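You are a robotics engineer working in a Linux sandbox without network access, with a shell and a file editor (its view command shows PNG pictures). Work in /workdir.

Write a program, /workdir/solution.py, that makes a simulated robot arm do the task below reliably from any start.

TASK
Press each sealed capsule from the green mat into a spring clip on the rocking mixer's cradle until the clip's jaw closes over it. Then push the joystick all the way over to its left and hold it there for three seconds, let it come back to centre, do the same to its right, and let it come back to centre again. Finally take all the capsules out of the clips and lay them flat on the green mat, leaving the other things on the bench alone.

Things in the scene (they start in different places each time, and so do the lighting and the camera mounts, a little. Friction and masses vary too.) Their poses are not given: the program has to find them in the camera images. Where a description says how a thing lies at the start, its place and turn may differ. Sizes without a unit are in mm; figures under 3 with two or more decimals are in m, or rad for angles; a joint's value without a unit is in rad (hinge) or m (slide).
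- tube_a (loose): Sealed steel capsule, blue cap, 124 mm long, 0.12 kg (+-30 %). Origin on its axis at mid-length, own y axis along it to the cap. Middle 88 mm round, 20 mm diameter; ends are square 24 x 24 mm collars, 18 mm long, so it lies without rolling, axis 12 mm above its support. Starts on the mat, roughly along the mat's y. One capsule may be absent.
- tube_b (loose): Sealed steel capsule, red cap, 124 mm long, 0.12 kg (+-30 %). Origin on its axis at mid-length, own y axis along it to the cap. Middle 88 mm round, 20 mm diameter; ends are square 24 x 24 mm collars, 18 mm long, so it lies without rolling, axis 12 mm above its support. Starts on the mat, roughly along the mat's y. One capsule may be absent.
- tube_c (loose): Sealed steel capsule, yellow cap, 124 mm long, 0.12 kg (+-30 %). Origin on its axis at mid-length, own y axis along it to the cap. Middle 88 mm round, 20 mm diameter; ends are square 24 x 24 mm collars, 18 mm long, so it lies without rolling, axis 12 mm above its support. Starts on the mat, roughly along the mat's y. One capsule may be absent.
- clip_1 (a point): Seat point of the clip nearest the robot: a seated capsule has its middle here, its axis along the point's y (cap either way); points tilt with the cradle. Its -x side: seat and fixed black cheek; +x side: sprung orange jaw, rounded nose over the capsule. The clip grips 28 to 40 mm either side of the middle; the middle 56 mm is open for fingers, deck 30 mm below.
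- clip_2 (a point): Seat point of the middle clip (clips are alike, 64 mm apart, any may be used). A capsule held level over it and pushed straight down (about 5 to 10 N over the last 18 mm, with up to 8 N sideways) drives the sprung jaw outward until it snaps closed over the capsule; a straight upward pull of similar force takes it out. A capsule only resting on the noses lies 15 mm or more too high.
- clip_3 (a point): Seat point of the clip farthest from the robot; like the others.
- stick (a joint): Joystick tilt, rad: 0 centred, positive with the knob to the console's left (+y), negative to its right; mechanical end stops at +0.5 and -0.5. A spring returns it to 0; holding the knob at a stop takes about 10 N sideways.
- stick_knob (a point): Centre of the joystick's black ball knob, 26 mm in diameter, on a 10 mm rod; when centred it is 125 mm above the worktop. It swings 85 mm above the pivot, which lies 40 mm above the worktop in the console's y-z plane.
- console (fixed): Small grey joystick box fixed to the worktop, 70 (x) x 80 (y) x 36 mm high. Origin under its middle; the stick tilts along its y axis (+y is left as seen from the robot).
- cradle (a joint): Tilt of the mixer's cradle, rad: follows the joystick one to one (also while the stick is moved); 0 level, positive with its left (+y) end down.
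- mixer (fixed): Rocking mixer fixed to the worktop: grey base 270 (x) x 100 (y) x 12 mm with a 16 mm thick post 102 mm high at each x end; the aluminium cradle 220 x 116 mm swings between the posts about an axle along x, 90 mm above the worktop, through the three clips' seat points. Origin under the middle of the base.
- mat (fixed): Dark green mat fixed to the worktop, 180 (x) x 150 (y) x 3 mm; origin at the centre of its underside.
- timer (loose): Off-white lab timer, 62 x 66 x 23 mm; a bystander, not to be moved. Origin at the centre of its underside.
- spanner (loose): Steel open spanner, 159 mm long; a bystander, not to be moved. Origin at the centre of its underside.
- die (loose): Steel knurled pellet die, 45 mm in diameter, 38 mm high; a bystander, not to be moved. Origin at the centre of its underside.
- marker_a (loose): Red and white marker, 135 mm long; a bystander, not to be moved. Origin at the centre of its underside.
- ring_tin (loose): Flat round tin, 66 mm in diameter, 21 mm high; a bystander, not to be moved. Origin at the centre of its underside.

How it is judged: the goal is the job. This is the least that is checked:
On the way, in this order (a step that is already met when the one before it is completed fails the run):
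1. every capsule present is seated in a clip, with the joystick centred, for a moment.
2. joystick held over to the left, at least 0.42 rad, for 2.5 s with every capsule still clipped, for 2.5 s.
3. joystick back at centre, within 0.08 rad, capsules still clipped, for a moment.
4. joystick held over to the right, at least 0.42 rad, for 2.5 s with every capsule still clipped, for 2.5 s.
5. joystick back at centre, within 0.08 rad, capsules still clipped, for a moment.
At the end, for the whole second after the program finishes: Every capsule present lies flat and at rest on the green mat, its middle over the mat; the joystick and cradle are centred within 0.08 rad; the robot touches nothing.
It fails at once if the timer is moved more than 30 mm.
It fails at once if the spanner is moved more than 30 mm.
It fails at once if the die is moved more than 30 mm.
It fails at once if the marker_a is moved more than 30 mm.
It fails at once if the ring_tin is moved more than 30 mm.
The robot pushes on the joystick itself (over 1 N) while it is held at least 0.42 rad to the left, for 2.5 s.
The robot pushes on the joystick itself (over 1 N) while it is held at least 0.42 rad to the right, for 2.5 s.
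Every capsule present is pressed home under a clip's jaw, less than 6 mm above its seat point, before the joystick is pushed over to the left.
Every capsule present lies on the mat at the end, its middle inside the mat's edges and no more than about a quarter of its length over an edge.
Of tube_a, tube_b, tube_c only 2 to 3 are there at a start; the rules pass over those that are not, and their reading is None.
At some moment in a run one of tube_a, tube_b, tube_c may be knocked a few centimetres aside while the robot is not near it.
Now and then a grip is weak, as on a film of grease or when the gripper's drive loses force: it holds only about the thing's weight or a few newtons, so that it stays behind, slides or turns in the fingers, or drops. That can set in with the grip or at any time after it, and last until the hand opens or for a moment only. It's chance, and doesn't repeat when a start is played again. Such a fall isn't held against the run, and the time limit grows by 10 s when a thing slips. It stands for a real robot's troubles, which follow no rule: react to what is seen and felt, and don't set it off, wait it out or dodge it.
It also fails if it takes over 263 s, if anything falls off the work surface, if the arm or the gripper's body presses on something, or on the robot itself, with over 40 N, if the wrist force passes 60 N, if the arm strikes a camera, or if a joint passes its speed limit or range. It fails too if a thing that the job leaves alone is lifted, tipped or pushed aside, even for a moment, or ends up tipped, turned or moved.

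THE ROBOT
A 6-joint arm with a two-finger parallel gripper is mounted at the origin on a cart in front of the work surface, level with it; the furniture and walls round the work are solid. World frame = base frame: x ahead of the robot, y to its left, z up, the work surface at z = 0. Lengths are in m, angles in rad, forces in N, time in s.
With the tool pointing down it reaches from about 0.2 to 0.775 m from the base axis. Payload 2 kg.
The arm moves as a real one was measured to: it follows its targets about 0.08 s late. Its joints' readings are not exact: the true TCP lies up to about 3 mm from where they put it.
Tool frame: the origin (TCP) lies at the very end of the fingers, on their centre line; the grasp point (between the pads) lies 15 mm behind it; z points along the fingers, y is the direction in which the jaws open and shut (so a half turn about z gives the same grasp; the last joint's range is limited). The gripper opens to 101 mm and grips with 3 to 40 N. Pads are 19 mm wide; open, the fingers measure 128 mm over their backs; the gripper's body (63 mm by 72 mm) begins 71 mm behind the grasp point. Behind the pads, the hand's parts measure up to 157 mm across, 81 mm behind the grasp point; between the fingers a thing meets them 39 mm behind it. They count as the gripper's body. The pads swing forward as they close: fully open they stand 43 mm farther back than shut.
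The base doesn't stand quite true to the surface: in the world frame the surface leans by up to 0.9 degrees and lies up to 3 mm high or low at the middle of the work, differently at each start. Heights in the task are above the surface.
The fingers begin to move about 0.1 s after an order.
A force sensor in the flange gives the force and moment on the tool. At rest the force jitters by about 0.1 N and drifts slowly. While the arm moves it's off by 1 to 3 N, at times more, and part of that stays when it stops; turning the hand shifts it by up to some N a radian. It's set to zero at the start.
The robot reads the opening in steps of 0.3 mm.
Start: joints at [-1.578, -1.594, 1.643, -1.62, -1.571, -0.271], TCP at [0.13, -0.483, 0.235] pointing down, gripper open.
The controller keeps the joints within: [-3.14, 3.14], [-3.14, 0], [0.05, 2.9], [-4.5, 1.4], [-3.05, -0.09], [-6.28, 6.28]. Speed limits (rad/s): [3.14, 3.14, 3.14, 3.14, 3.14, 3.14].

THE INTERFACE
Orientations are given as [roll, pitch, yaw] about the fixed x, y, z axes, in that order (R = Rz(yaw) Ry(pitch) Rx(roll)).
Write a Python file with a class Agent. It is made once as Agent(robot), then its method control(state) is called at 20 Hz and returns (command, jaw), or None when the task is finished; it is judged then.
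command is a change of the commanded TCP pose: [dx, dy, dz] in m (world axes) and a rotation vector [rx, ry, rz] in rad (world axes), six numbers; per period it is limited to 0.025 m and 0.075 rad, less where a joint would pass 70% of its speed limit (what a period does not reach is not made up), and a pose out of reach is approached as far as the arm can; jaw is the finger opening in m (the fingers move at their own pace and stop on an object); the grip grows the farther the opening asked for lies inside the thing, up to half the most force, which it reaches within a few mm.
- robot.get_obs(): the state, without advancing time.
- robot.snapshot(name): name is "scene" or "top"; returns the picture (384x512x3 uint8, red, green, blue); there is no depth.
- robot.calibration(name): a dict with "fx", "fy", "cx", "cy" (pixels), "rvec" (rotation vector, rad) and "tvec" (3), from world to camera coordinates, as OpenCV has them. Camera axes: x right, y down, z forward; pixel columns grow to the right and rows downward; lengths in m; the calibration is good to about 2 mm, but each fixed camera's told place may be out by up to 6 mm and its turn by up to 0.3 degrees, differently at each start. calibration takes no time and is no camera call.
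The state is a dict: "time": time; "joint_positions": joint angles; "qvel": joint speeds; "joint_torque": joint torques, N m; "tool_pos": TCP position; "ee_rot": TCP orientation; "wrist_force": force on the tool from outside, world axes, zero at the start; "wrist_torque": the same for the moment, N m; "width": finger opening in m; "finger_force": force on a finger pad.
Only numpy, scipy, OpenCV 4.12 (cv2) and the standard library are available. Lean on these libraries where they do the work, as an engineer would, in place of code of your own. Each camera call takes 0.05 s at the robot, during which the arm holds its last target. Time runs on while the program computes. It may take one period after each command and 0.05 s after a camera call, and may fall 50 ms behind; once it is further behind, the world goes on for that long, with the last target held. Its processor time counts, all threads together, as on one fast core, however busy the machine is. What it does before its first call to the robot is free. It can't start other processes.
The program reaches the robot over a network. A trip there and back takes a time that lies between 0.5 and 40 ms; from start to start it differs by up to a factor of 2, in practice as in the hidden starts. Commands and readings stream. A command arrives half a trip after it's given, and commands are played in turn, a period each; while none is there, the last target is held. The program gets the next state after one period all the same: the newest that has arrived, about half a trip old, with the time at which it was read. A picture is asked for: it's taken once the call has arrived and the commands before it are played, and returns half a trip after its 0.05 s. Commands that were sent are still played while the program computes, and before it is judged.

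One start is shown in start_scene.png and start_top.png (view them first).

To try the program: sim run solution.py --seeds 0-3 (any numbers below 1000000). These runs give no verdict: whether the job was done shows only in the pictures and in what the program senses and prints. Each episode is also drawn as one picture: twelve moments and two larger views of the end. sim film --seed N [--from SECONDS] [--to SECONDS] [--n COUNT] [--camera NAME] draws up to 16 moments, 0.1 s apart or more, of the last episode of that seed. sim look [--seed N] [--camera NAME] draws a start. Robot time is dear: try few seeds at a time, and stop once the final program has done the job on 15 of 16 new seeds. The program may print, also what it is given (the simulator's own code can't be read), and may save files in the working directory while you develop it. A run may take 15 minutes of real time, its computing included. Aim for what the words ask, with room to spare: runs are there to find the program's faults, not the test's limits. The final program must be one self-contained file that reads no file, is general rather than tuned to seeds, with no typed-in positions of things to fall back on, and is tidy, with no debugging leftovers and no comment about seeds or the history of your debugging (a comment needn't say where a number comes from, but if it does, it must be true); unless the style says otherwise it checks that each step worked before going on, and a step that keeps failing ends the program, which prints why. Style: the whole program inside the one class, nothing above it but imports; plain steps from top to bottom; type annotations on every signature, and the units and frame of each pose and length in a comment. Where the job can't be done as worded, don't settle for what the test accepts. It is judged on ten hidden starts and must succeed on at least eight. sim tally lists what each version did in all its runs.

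View /workdir/start_scene.png

View /workdir/start_top.png

```bash
cd /workdir; ls -la; sim --help; sim run --help; sim look --help; sim film --help; nproc; python3 -V
```

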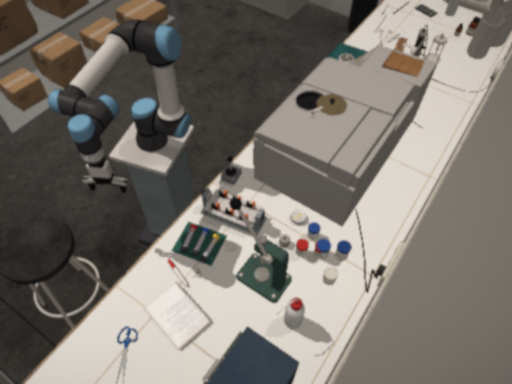

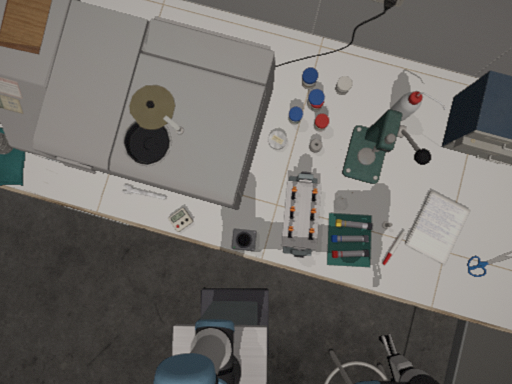

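```text
total 556
drwxr-xr-x  3 agent agent   4096 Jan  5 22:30 .
drwxr-xr-x 23 root  root    4096 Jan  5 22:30 ..
drwxr-xr-x  2 agent agent   4096 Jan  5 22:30 pics
-rw-r--r--  1 agent agent 276386 Jan  1  1970 start_scene.png
-rw-r--r--  1 agent agent 276905 Jan  1  1970 start_top.png
usage: sim [-h] {run,look,film,tally} ...

positional arguments:
  {run,look,film,tally}

options:
  -h, --help            show this help message and exit
usage: sim run [-h] [--seeds SEEDS] [--film] program

positional arguments:
  program

options:
  -h, --help     show this help message and exit
  --seeds SEEDS
  --film
usage: sim look [-h] [--seed SEED] [--camera CAMERA]

options:
  -h, --help       show this help message and exit
  --seed SEED
  --camera CAMERA
usage: sim film [-h] [--seed SEED] [--from START] [--to STOP] [--n N]
                [--camera CAMERA]

options:
  -h, --help       show this help message and exit
  --seed SEED
  --from START
  --to STOP
  --n N
  --camera CAMERA
4
Python 3.13.15
```

```bash
cd /workdir; mkdir -p data; cat > grab.py <<'E'
import numpy as np, cv2, pickle, os, time
class Agent:
    def __init__(s, robot):
        s.r=robot
    def control(s, st):
        d={'st':st}
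        for n in ('top','scene'):
            d[n]=[s.r.snapshot(n) for _ in range(4)]; d[n+'_cal']=s.r.calibration(n)
        k='%d'%(abs(d['top_cal']['tvec'][0])*1e7)
        pickle.dump(d,open('data/%s.pkl'%k,'wb'))
        print(k,st,d['top_cal'],d['scene_cal'])
        return None
E
time sim run grab.py --seeds 0-7; ls data pics
```

```text
seed 0: ran (1.74 s)
  peaks (forces smoothed over 0.04 s; joint_speed as a share of its limit): {'wrist_N': 0.05, 'joint_speed': 0.0}
  printed:
    1231384 {'time': 0.0, 'joint_positions': array([-1.5783  , -1.5939  ,  1.6434  , -1.6203  , -1.5708  , -0.271308]), 'qvel': array([ 6.06533700e-04, -3.41288999e-04, -2.11341338e-03, -5.62783921e-04,
           -1.25801274e-03, -7.86324156e-05]), 'joint_torque': array([-8.57691918e-02, -2.11977988e+01, -2.25227814e+01, -2.45511717e+00,
           -5.13243408e-03,  1.72135712e-02]), 'tool_pos': array([ 0.1303805 , -0.4826948 ,  0.23499387]), 'ee_rot': array([ 3.14158813e+00, -2.55445470e-06, -1.30699200e+00]), 'wrist_force': array([0., 0., 0.]), 'wrist_torque': array([-8.06386705e-05, -1.13461186e-03,  6.86338511e-04]), 'finger_force': 0.0, 'width': 0.10082} {'fx': 403.91107430638573, 'fy': 403.91107430638573, 'cx': 258.10926937040205, 'cy': 192.69325663765673, 'rvec': array([ 2.18598474, -2.18063189,  0.06723823]), 'tvec': array([-0.12313842,  0.59254556,  1.37708454])} {'fx': 432.10964603504993, 'fy': 432.10964603504993, 'cx': 257.4044424284511, 'cy': 186.7658021143634, 'rvec': array([ 2.44377453,  0.39738462, -0.16065629]), 'tvec': array([-0.47877321, -0.17775278,  2.11411186])}
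seed 1: ran (1.74 s)
  peaks (forces smoothed over 0.04 s; joint_speed as a share of its limit): {'wrist_N': 0.06, 'joint_speed': 0.0}
  printed:
    1287216 {'time': 0.0, 'joint_positions': array([-1.5783  , -1.5939  ,  1.6434  , -1.6203  , -1.5708  , -0.271296]), 'qvel': array([-0.00067898,  0.00027551, -0.00153189,  0.00083842,  0.00151743,
            0.00148185]), 'joint_torque': array([  0.33543992, -21.64015342, -22.47416838,  -2.43265386,
             0.06313313,   0.0401205 ]), 'tool_pos': array([ 0.1303805 , -0.4826948 ,  0.23499387]), 'ee_rot': array([ 3.14158813e+00, -2.55450898e-06, -1.30700400e+00]), 'wrist_force': array([0., 0., 0.]), 'wrist_torque': array([0.0131508 , 0.00876669, 0.00495536]), 'finger_force': 0.0, 'width': 0.10082} {'fx': 403.91107430638573, 'fy': 403.91107430638573, 'cx': 258.10926937040205, 'cy': 192.69325663765673, 'rvec': array([ 2.187724  , -2.22995227,  0.04284543]), 'tvec': array([-0.12872167,  0.56103166,  1.38901825])} {'fx': 432.10964603504993, 'fy': 432.10964603504993, 'cx': 257.4044424284511, 'cy': 186.7658021143634, 'rvec': array([ 2.45394114,  0.40198132, -0.15339828]), 'tvec': array([-0.5284735 , -0.18435037,  2.1026756 ])}
seed 2: ran (1.76 s)
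  peaks (forces smoothed over 0.04 s; joint_speed as a share of its limit): {'wrist_N': 0.02, 'joint_speed': 0.0}
  printed:
    1166151 {'time': 0.0, 'joint_positions': array([-1.5783  , -1.5939  ,  1.6434  , -1.6203  , -1.5708  , -0.271296]), 'qvel': array([-0.00039152, -0.00043739,  0.00116587,  0.00027018,  0.00091275,
           -0.00121043]), 'joint_torque': array([-1.81486276e-01, -2.12038484e+01, -2.25295578e+01, -2.45931162e+00,
           -6.35099268e-03, -3.09844777e-02]), 'tool_pos': array([ 0.1303805 , -0.4826948 ,  0.23499387]), 'ee_rot': array([ 3.14158813e+00, -2.55450898e-06, -1.30700400e+00]), 'wrist_force': array([0., 0., 0.]), 'wrist_torque': array([-0.00020188,  0.00191052,  0.00144071]), 'finger_force': 0.0, 'width': 0.10082} {'fx': 403.91107430638573, 'fy': 403.91107430638573, 'cx': 258.10926937040205, 'cy': 192.69325663765673, 'rvec': array([ 2.14681092, -2.21200868,  0.05915285]), 'tvec': array([-0.11661517,  0.58043899,  1.39976668])} {'fx': 432.10964603504993, 'fy': 432.10964603504993, 'cx': 257.4044424284511, 'cy': 186.7658021143634, 'rvec': array([ 2.44371433,  0.43351058, -0.13234135]), 'tvec': array([-0.48520686, -0.20825738,  2.11082829])}
seed 3: ran (1.75 s)
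  peaks (forces smoothed over 0.04 s; joint_speed as a share of its limit): {'wrist_N': 0.03, 'joint_speed': 0.0}
  printed:
    1275010 {'time': 0.0, 'joint_positions': array([-1.5783  , -1.5939  ,  1.6434  , -1.6203  , -1.5708  , -0.271296]), 'qvel': array([-0.00013546,  0.00114215,  0.0006953 ,  0.00017472,  0.00018876,
           -0.00077326]), 'joint_torque': array([-3.86824885e-01, -2.15187701e+01, -2.25209906e+01, -2.40063228e+00,
           -7.02754107e-03, -6.15315913e-03]), 'tool_pos': array([ 0.1303805 , -0.4826948 ,  0.23499387]), 'ee_rot': array([ 3.14158813e+00, -2.55450898e-06, -1.30700400e+00]), 'wrist_force': array([0., 0., 0.]), 'wrist_torque': array([-0.01035289,  0.00162155,  0.00789227]), 'finger_force': 0.0, 'width': 0.10082} {'fx': 403.91107430638573, 'fy': 403.91107430638573, 'cx': 258.10926937040205, 'cy': 192.69325663765673, 'rvec': array([ 2.17008453, -2.19779709,  0.06500063]), 'tvec': array([-0.12750104,  0.57284303,  1.39224366])} {'fx': 432.10964603504993, 'fy': 432.10964603504993, 'cx': 257.4044424284511, 'cy': 186.7658021143634, 'rvec': array([ 2.44242404,  0.45993963, -0.11556233]), 'tvec': array([-0.48973362, -0.20295896,  2.10395393])}
seed 4: ran (1.76 s)
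  peaks (forces smoothed over 0.04 s; joint_speed as a share of its limit): {'wrist_N': 0.02, 'joint_speed': 0.0}
  printed:
    1243992 {'time': 0.0, 'joint_positions': array([-1.5783  , -1.5939  ,  1.6434  , -1.6203  , -1.5708  , -0.271296]), 'qvel': array([-8.94001095e-05,  3.89568904e-04, -8.55464108e-04, -6.36341468e-04,
           -8.16469500e-04,  3.92060238e-04]), 'joint_torque': array([  0.26966898, -21.78592319, -22.50357359,  -2.41968275,
            -0.02509387,  -0.02358856]), 'tool_pos': array([ 0.1303805 , -0.4826948 ,  0.23499387]), 'ee_rot': array([ 3.14158813e+00, -2.55450898e-06, -1.30700400e+00]), 'wrist_force': array([0., 0., 0.]), 'wrist_torque': array([ 0.00183652, -0.00343491,  0.01607368]), 'finger_force': 0.0, 'width': 0.10082} {'fx': 403.91107430638573, 'fy': 403.91107430638573, 'cx': 258.10926937040205, 'cy': 192.69325663765673, 'rvec': array([ 2.15875624, -2.23022984,  0.07942955]), 'tvec': array([-0.12439921,  0.60175954,  1.37053546])} {'fx': 432.10964603504993, 'fy': 432.10964603504993, 'cx': 257.4044424284511, 'cy': 186.7658021143634, 'rvec': array([ 2.46815932,  0.43282408, -0.15531464]), 'tvec': array([-0.49490088, -0.20927664,  2.12079419])}
seed 5: ran (1.74 s)
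  peaks (forces smoothed over 0.04 s; joint_speed as a share of its limit): {'wrist_N': 0.03, 'joint_speed': 0.0}
  printed:
    1258436 {'time': 0.0, 'joint_positions': array([-1.5783  , -1.5939  ,  1.6434  , -1.6203  , -1.5708  , -0.271308]), 'qvel': array([ 3.08108889e-04,  1.48966769e-03, -1.71855778e-04, -1.72021650e-03,
            5.97840798e-04,  4.96508401e-05]), 'joint_torque': array([-1.60850362e-01, -2.12131021e+01, -2.25882691e+01, -2.42662456e+00,
           -5.10860122e-02,  1.99917789e-02]), 'tool_pos': array([ 0.1303805 , -0.4826948 ,  0.23499387]), 'ee_rot': array([ 3.14158813e+00, -2.55445470e-06, -1.30699200e+00]), 'wrist_force': array([0., 0., 0.]), 'wrist_torque': array([-0.01546917, -0.00544068, -0.00131974]), 'finger_force': 0.0, 'width': 0.10082} {'fx': 403.91107430638573, 'fy': 403.91107430638573, 'cx': 258.10926937040205, 'cy': 192.69325663765673, 'rvec': array([ 2.15557442, -2.19971346,  0.07270107]), 'tvec': array([-0.12584367,  0.58463346,  1.39281382])} {'fx': 432.10964603504993, 'fy': 432.10964603504993, 'cx': 257.4044424284511, 'cy': 186.7658021143634, 'rvec': array([ 2.44519785,  0.38634404, -0.14408664]), 'tvec': array([-0.52362221, -0.16789291,  2.09047787])}
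seed 6: ran (1.74 s)
  peaks (forces smoothed over 0.04 s; joint_speed as a share of its limit): {'wrist_N': 0.03, 'joint_speed': 0.0}
  printed:
    1576373 {'time': 0.0, 'joint_positions': array([-1.5783  , -1.5939  ,  1.6434  , -1.6203  , -1.5708  , -0.271296]), 'qvel': array([-0.00079226,  0.00137465,  0.00076776, -0.00121924,  0.00018584,
            0.00049442]), 'joint_torque': array([ 2.12800243e-01, -2.15718110e+01, -2.25104459e+01, -2.38846777e+00,
            5.77559827e-02,  1.92470538e-02]), 'tool_pos': array([ 0.1303805 , -0.4826948 ,  0.23499387]), 'ee_rot': array([ 3.14158813e+00, -2.55450898e-06, -1.30700400e+00]), 'wrist_force': array([0., 0., 0.]), 'wrist_torque': array([ 0.00191333, -0.01035221,  0.00713823]), 'finger_force': 0.0, 'width': 0.10082} {'fx': 403.91107430638573, 'fy': 403.91107430638573, 'cx': 258.10926937040205, 'cy': 192.69325663765673, 'rvec': array([ 2.21725086, -2.16536305,  0.05079915]), 'tvec': array([-0.15763737,  0.56810548,  1.40991267])} {'fx': 432.10964603504993, 'fy': 432.10964603504993, 'cx': 257.4044424284511, 'cy': 186.7658021143634, 'rvec': array([ 2.45885094,  0.40159635, -0.16512528]), 'tvec': array([-0.51100667, -0.17360221,  2.12156546])}
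seed 7: ran (1.73 s)
  peaks (forces smoothed over 0.04 s; joint_speed as a share of its limit): {'wrist_N': 0.03, 'joint_speed': 0.0}
  printed:
    1506795 {'time': 0.0, 'joint_positions': array([-1.5783  , -1.5939  ,  1.6434  , -1.6203  , -1.5708  , -0.271308]), 'qvel': array([-6.55651692e-04,  8.48314180e-05,  2.82964577e-04,  2.80271692e-04,
            1.87936873e-03, -6.82112886e-04]), 'joint_torque': array([ -0.31342895, -21.11839072, -22.57112947,  -2.36405433,
            -0.0466608 ,  -0.05977325]), 'tool_pos': array([ 0.1303805 , -0.4826948 ,  0.23499387]), 'ee_rot': array([ 3.14158813e+00, -2.55445470e-06, -1.30699200e+00]), 'wrist_force': array([0., 0., 0.]), 'wrist_torque': array([ 0.0121993 , -0.00425216, -0.01126366]), 'finger_force': 0.0, 'width': 0.10082} {'fx': 403.91107430638573, 'fy': 403.91107430638573, 'cx': 258.10926937040205, 'cy': 192.69325663765673, 'rvec': array([ 2.18221518, -2.21636579,  0.07950299]), 'tvec': array([-0.15067952,  0.57030818,  1.37127245])} {'fx': 432.10964603504993, 'fy': 432.10964603504993, 'cx': 257.4044424284511, 'cy': 186.7658021143634, 'rvec': array([ 2.44638113,  0.3795171 , -0.13070191]), 'tvec': array([-0.51101687, -0.17578228,  2.09081466])}
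8 run
data:
1166151.pkl
1231384.pkl
1243992.pkl
1258436.pkl
1275010.pkl
1287216.pkl
1506795.pkl
1576373.pkl

pics:

real	0m17.753s
user	0m0.025s
sys	0m0.000s
```

```bash
cd /workdir; i=0; for k in 1231384 1287216 1166151 1275010 1243992 1258436 1576373 1506795; do mv data/$k.pkl data/s$i.pkl; i=$((i+1)); done
cat > viz.py <<'E'
import numpy as np, cv2, pickle
def load(i): return pickle.load(open(f'data/s{i}.pkl','rb'))
def proj(c,P):
    R=cv2.Rodrigues(c['rvec'])[0]; q=P@R.T+c['tvec']
    return np.stack([c['fx']*q[...,0]/q[...,2]+c['cx'],c['fy']*q[...,1]/q[...,2]+c['cy']],-1)
if __name__=='__main__':
  for n,(x0,x1,y0,y1) in (('top',(200,420,140,300)),('scene',(150,300,150,280))):
    T=[]
    for i in range(8):
        d=load(i); im=np.mean(d[n],0).astype(np.uint8)
        c=d[n+'_cal'];print(n,-cv2.Rodrigues(c['rvec'])[0].T@c['tvec'], np.std(np.array(d[n],float),0,ddof=1).mean())
        T.append(im[:,:,::-1])
    cv2.imwrite(f'pics/{n}.png',np.vstack([np.hstack(T[:4]),np.hstack(T[4:])]))
  d=load(0)
  cv2.imwrite('pics/z.png',cv2.resize(np.mean(d['top'],0).astype(np.uint8)[150:290,215:415,::-1],None,fx=7,fy=7,interpolation=cv2.INTER_CUBIC))
  cv2.imwrite('pics/z2.png',cv2.resize(np.mean(d['scene'],0).astype(np.uint8)[140:280,150:310,::-1],None,fx=8,fy=8,interpolation=cv2.INTER_CUBIC))
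E
python3 viz.py
```

View /workdir/pics/top.png

View /workdir/pics/z.png

View /workdir/pics/z2.png

View /workdir/pics/scene.png

```text
top [ 0.49737997 -0.1313395   1.41350566] 1.0274877082689375
top [ 0.51425938 -0.12907373  1.40697362] 1.0492778924181596
top [ 0.47927445 -0.15268469  1.43416829] 1.0244977722196646
top [ 0.47704435 -0.14434767  1.42630309] 1.0537593348657102
top [ 0.51135222 -0.12830636  1.4064187 ] 1.0354015917203325
top [ 0.47379916 -0.15030076  1.43195226] 1.0713870341327525
top [ 0.49652642 -0.15430649  1.43704493] 1.1012174544302729
top [ 0.48824423 -0.13839855  1.40385444] 1.1481549544830136
scene [ 0.94538043 -1.21632238  1.53528645] 0.8008182019379614
scene [ 0.98031035 -1.18381384  1.54015922] 0.8225567766275996
scene [ 0.9362324  -1.21984551  1.53942806] 0.8196807123587441
scene [ 0.92672861 -1.19880079  1.55296628] 0.8386892773505001
scene [ 0.97017177 -1.17713277  1.56831653] 0.7935167022363863
scene [ 0.95230548 -1.19560259  1.52843538] 0.7759391570475275
scene [ 0.97943768 -1.17967559  1.56248933] 0.765688425222605
scene [ 0.92026872 -1.21548348  1.52946036] 0.7825202761594962
```

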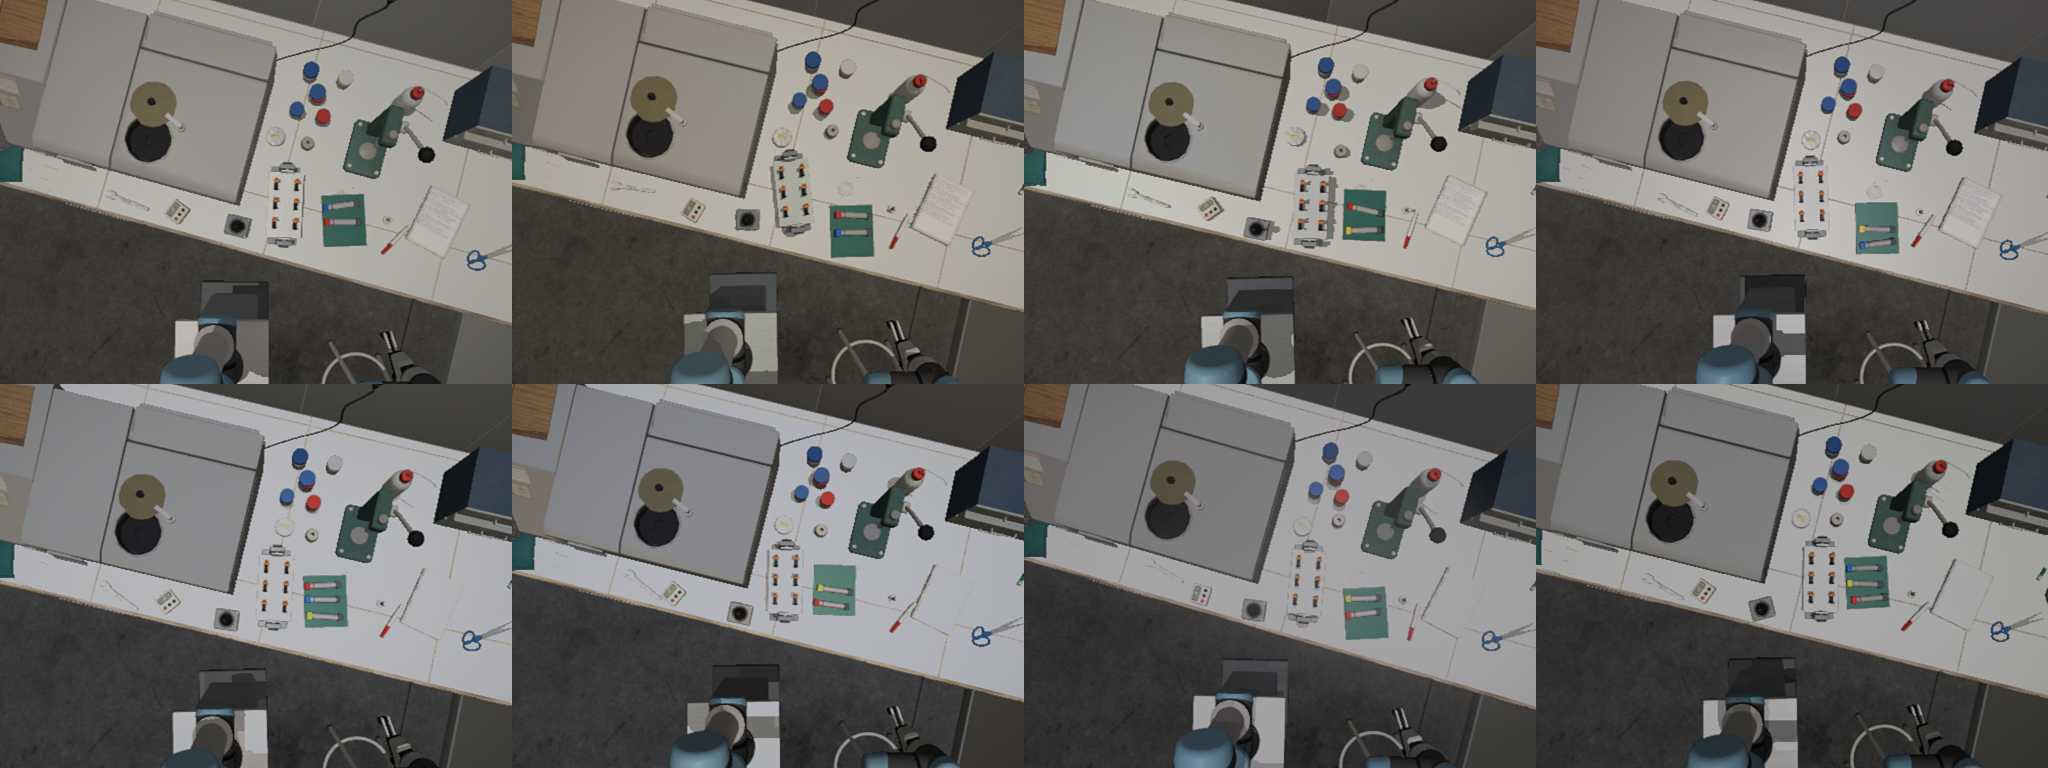

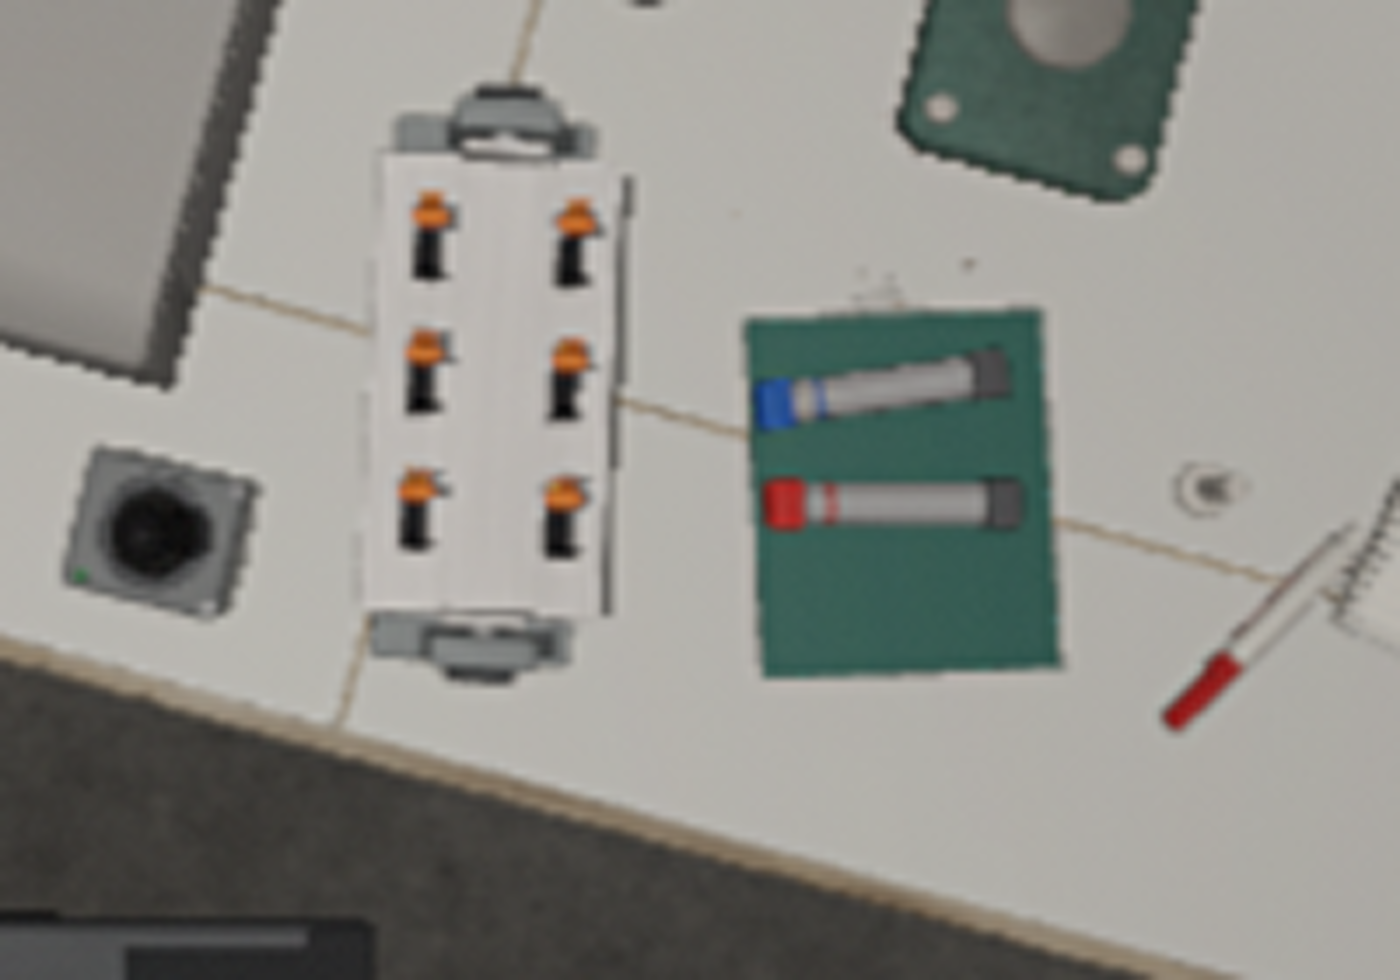

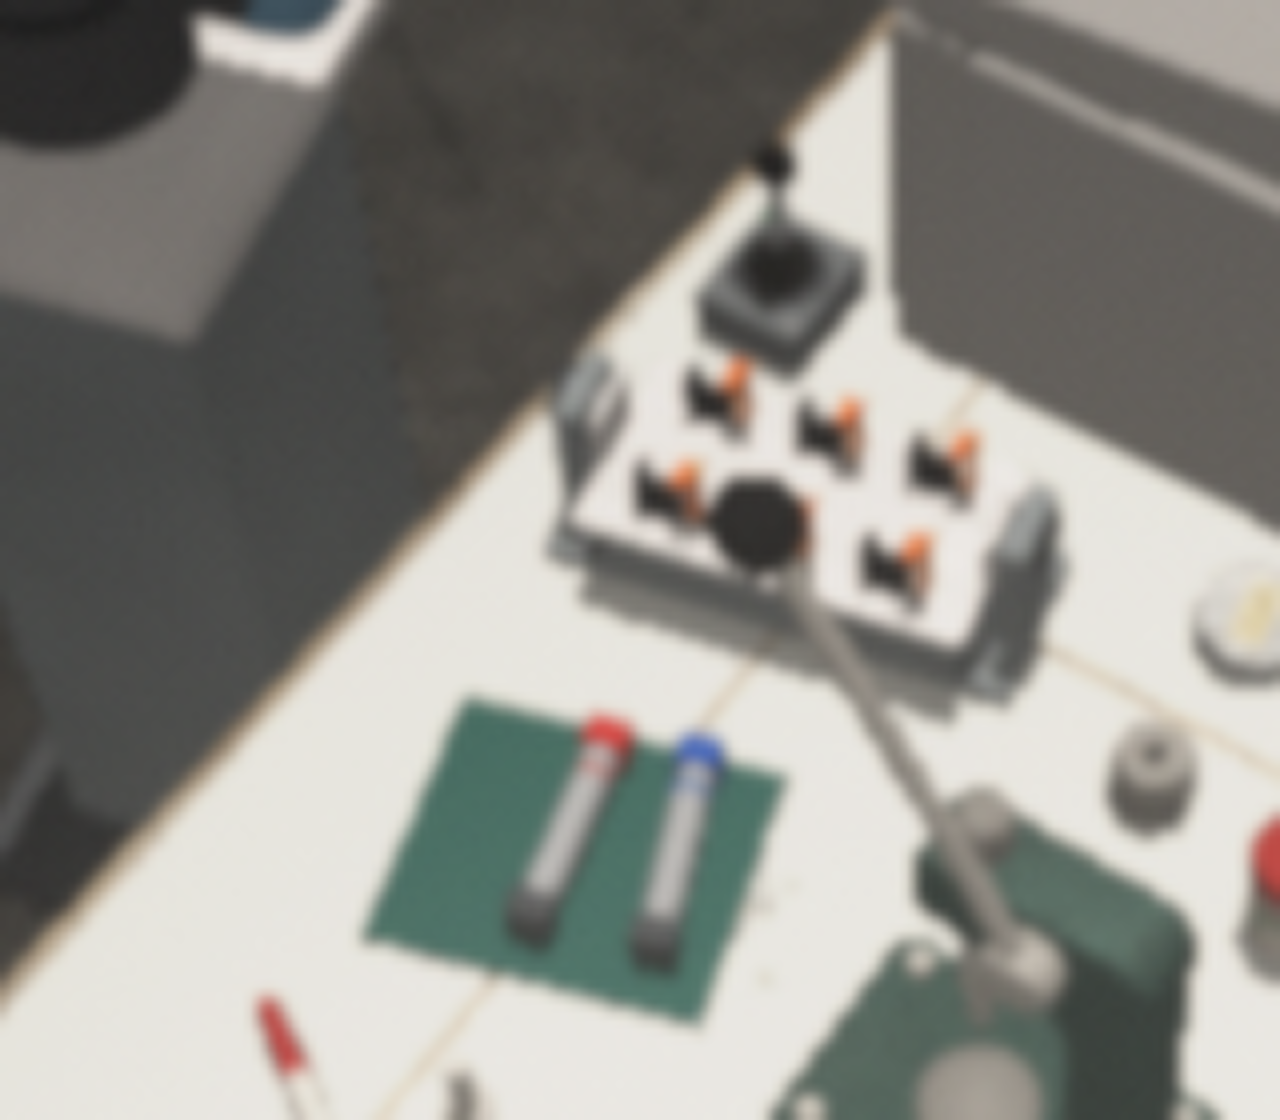

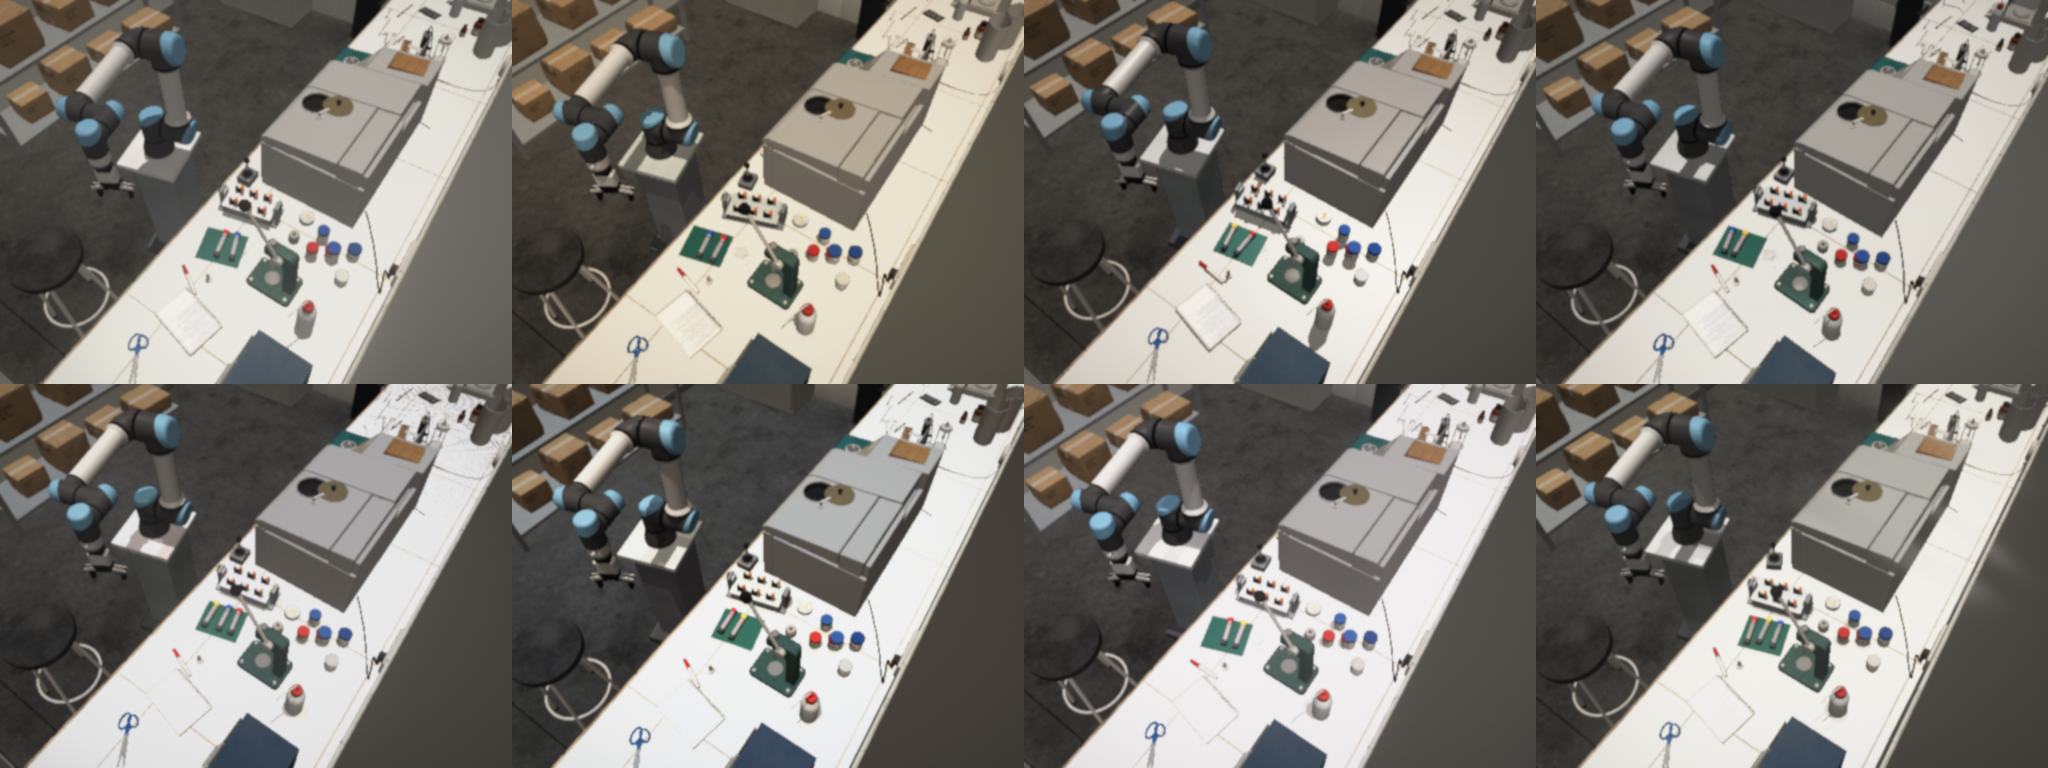

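```bash
cd /workdir; cat > v2.py <<'E'
from viz import *
def rect(im,c,z,x0,x1,y0,y1,s=0.001):
    X,Y=np.meshgrid(np.arange(x1,x0,-s),np.arange(y1,y0,-s),indexing='ij')
    uv=proj(c,np.stack([X,Y,X*0+z],-1)).astype(np.float32)
    return cv2.remap(im,uv[...,0],uv[...,1],cv2.INTER_CUBIC)
if __name__=='__main__':
  T=[]
  for i in range(8):
    d=load(i); im=np.mean(d['top'],0).astype(np.uint8)[:,:,::-1]
    r=rect(im,d['top_cal'],0.03,0.25,0.8,-0.62,0.05).copy()
    for x in np.arange(.3,.8,.1): cv2.putText(r,'-%.1f'%x,(0,int((0.8-x)*1000)+4),0,.4,(0,0,255))
    for y in np.arange(-.6,.05,.1): cv2.putText(r,'|%.1f'%y,(int((0.05-y)*1000),10),0,.4,(0,0,255))
    T.append(r)
  T.append(T[0]*0)
  cv2.imwrite('pics/r.png',np.vstack([np.hstack(T[i:i+3]) for i in (0,3,6)]))
E
python3 v2.py; sim look --seed 4; sim look --seed 4 --camera x; sim film --seed 4 --n 2; ls pics .
```

View /workdir/pics/r.png

```text
picture: /workdir/pics/look_1.png
picture: /workdir/pics/part_0_4.png
.:
data
grab.py
pics
start_scene.png
start_top.png
v2.py
viz.py

pics:
look_1.png
part_0_4.png
r.png
scene.png
top.png
z.png
z2.png
refused: cameras: scene, top
```

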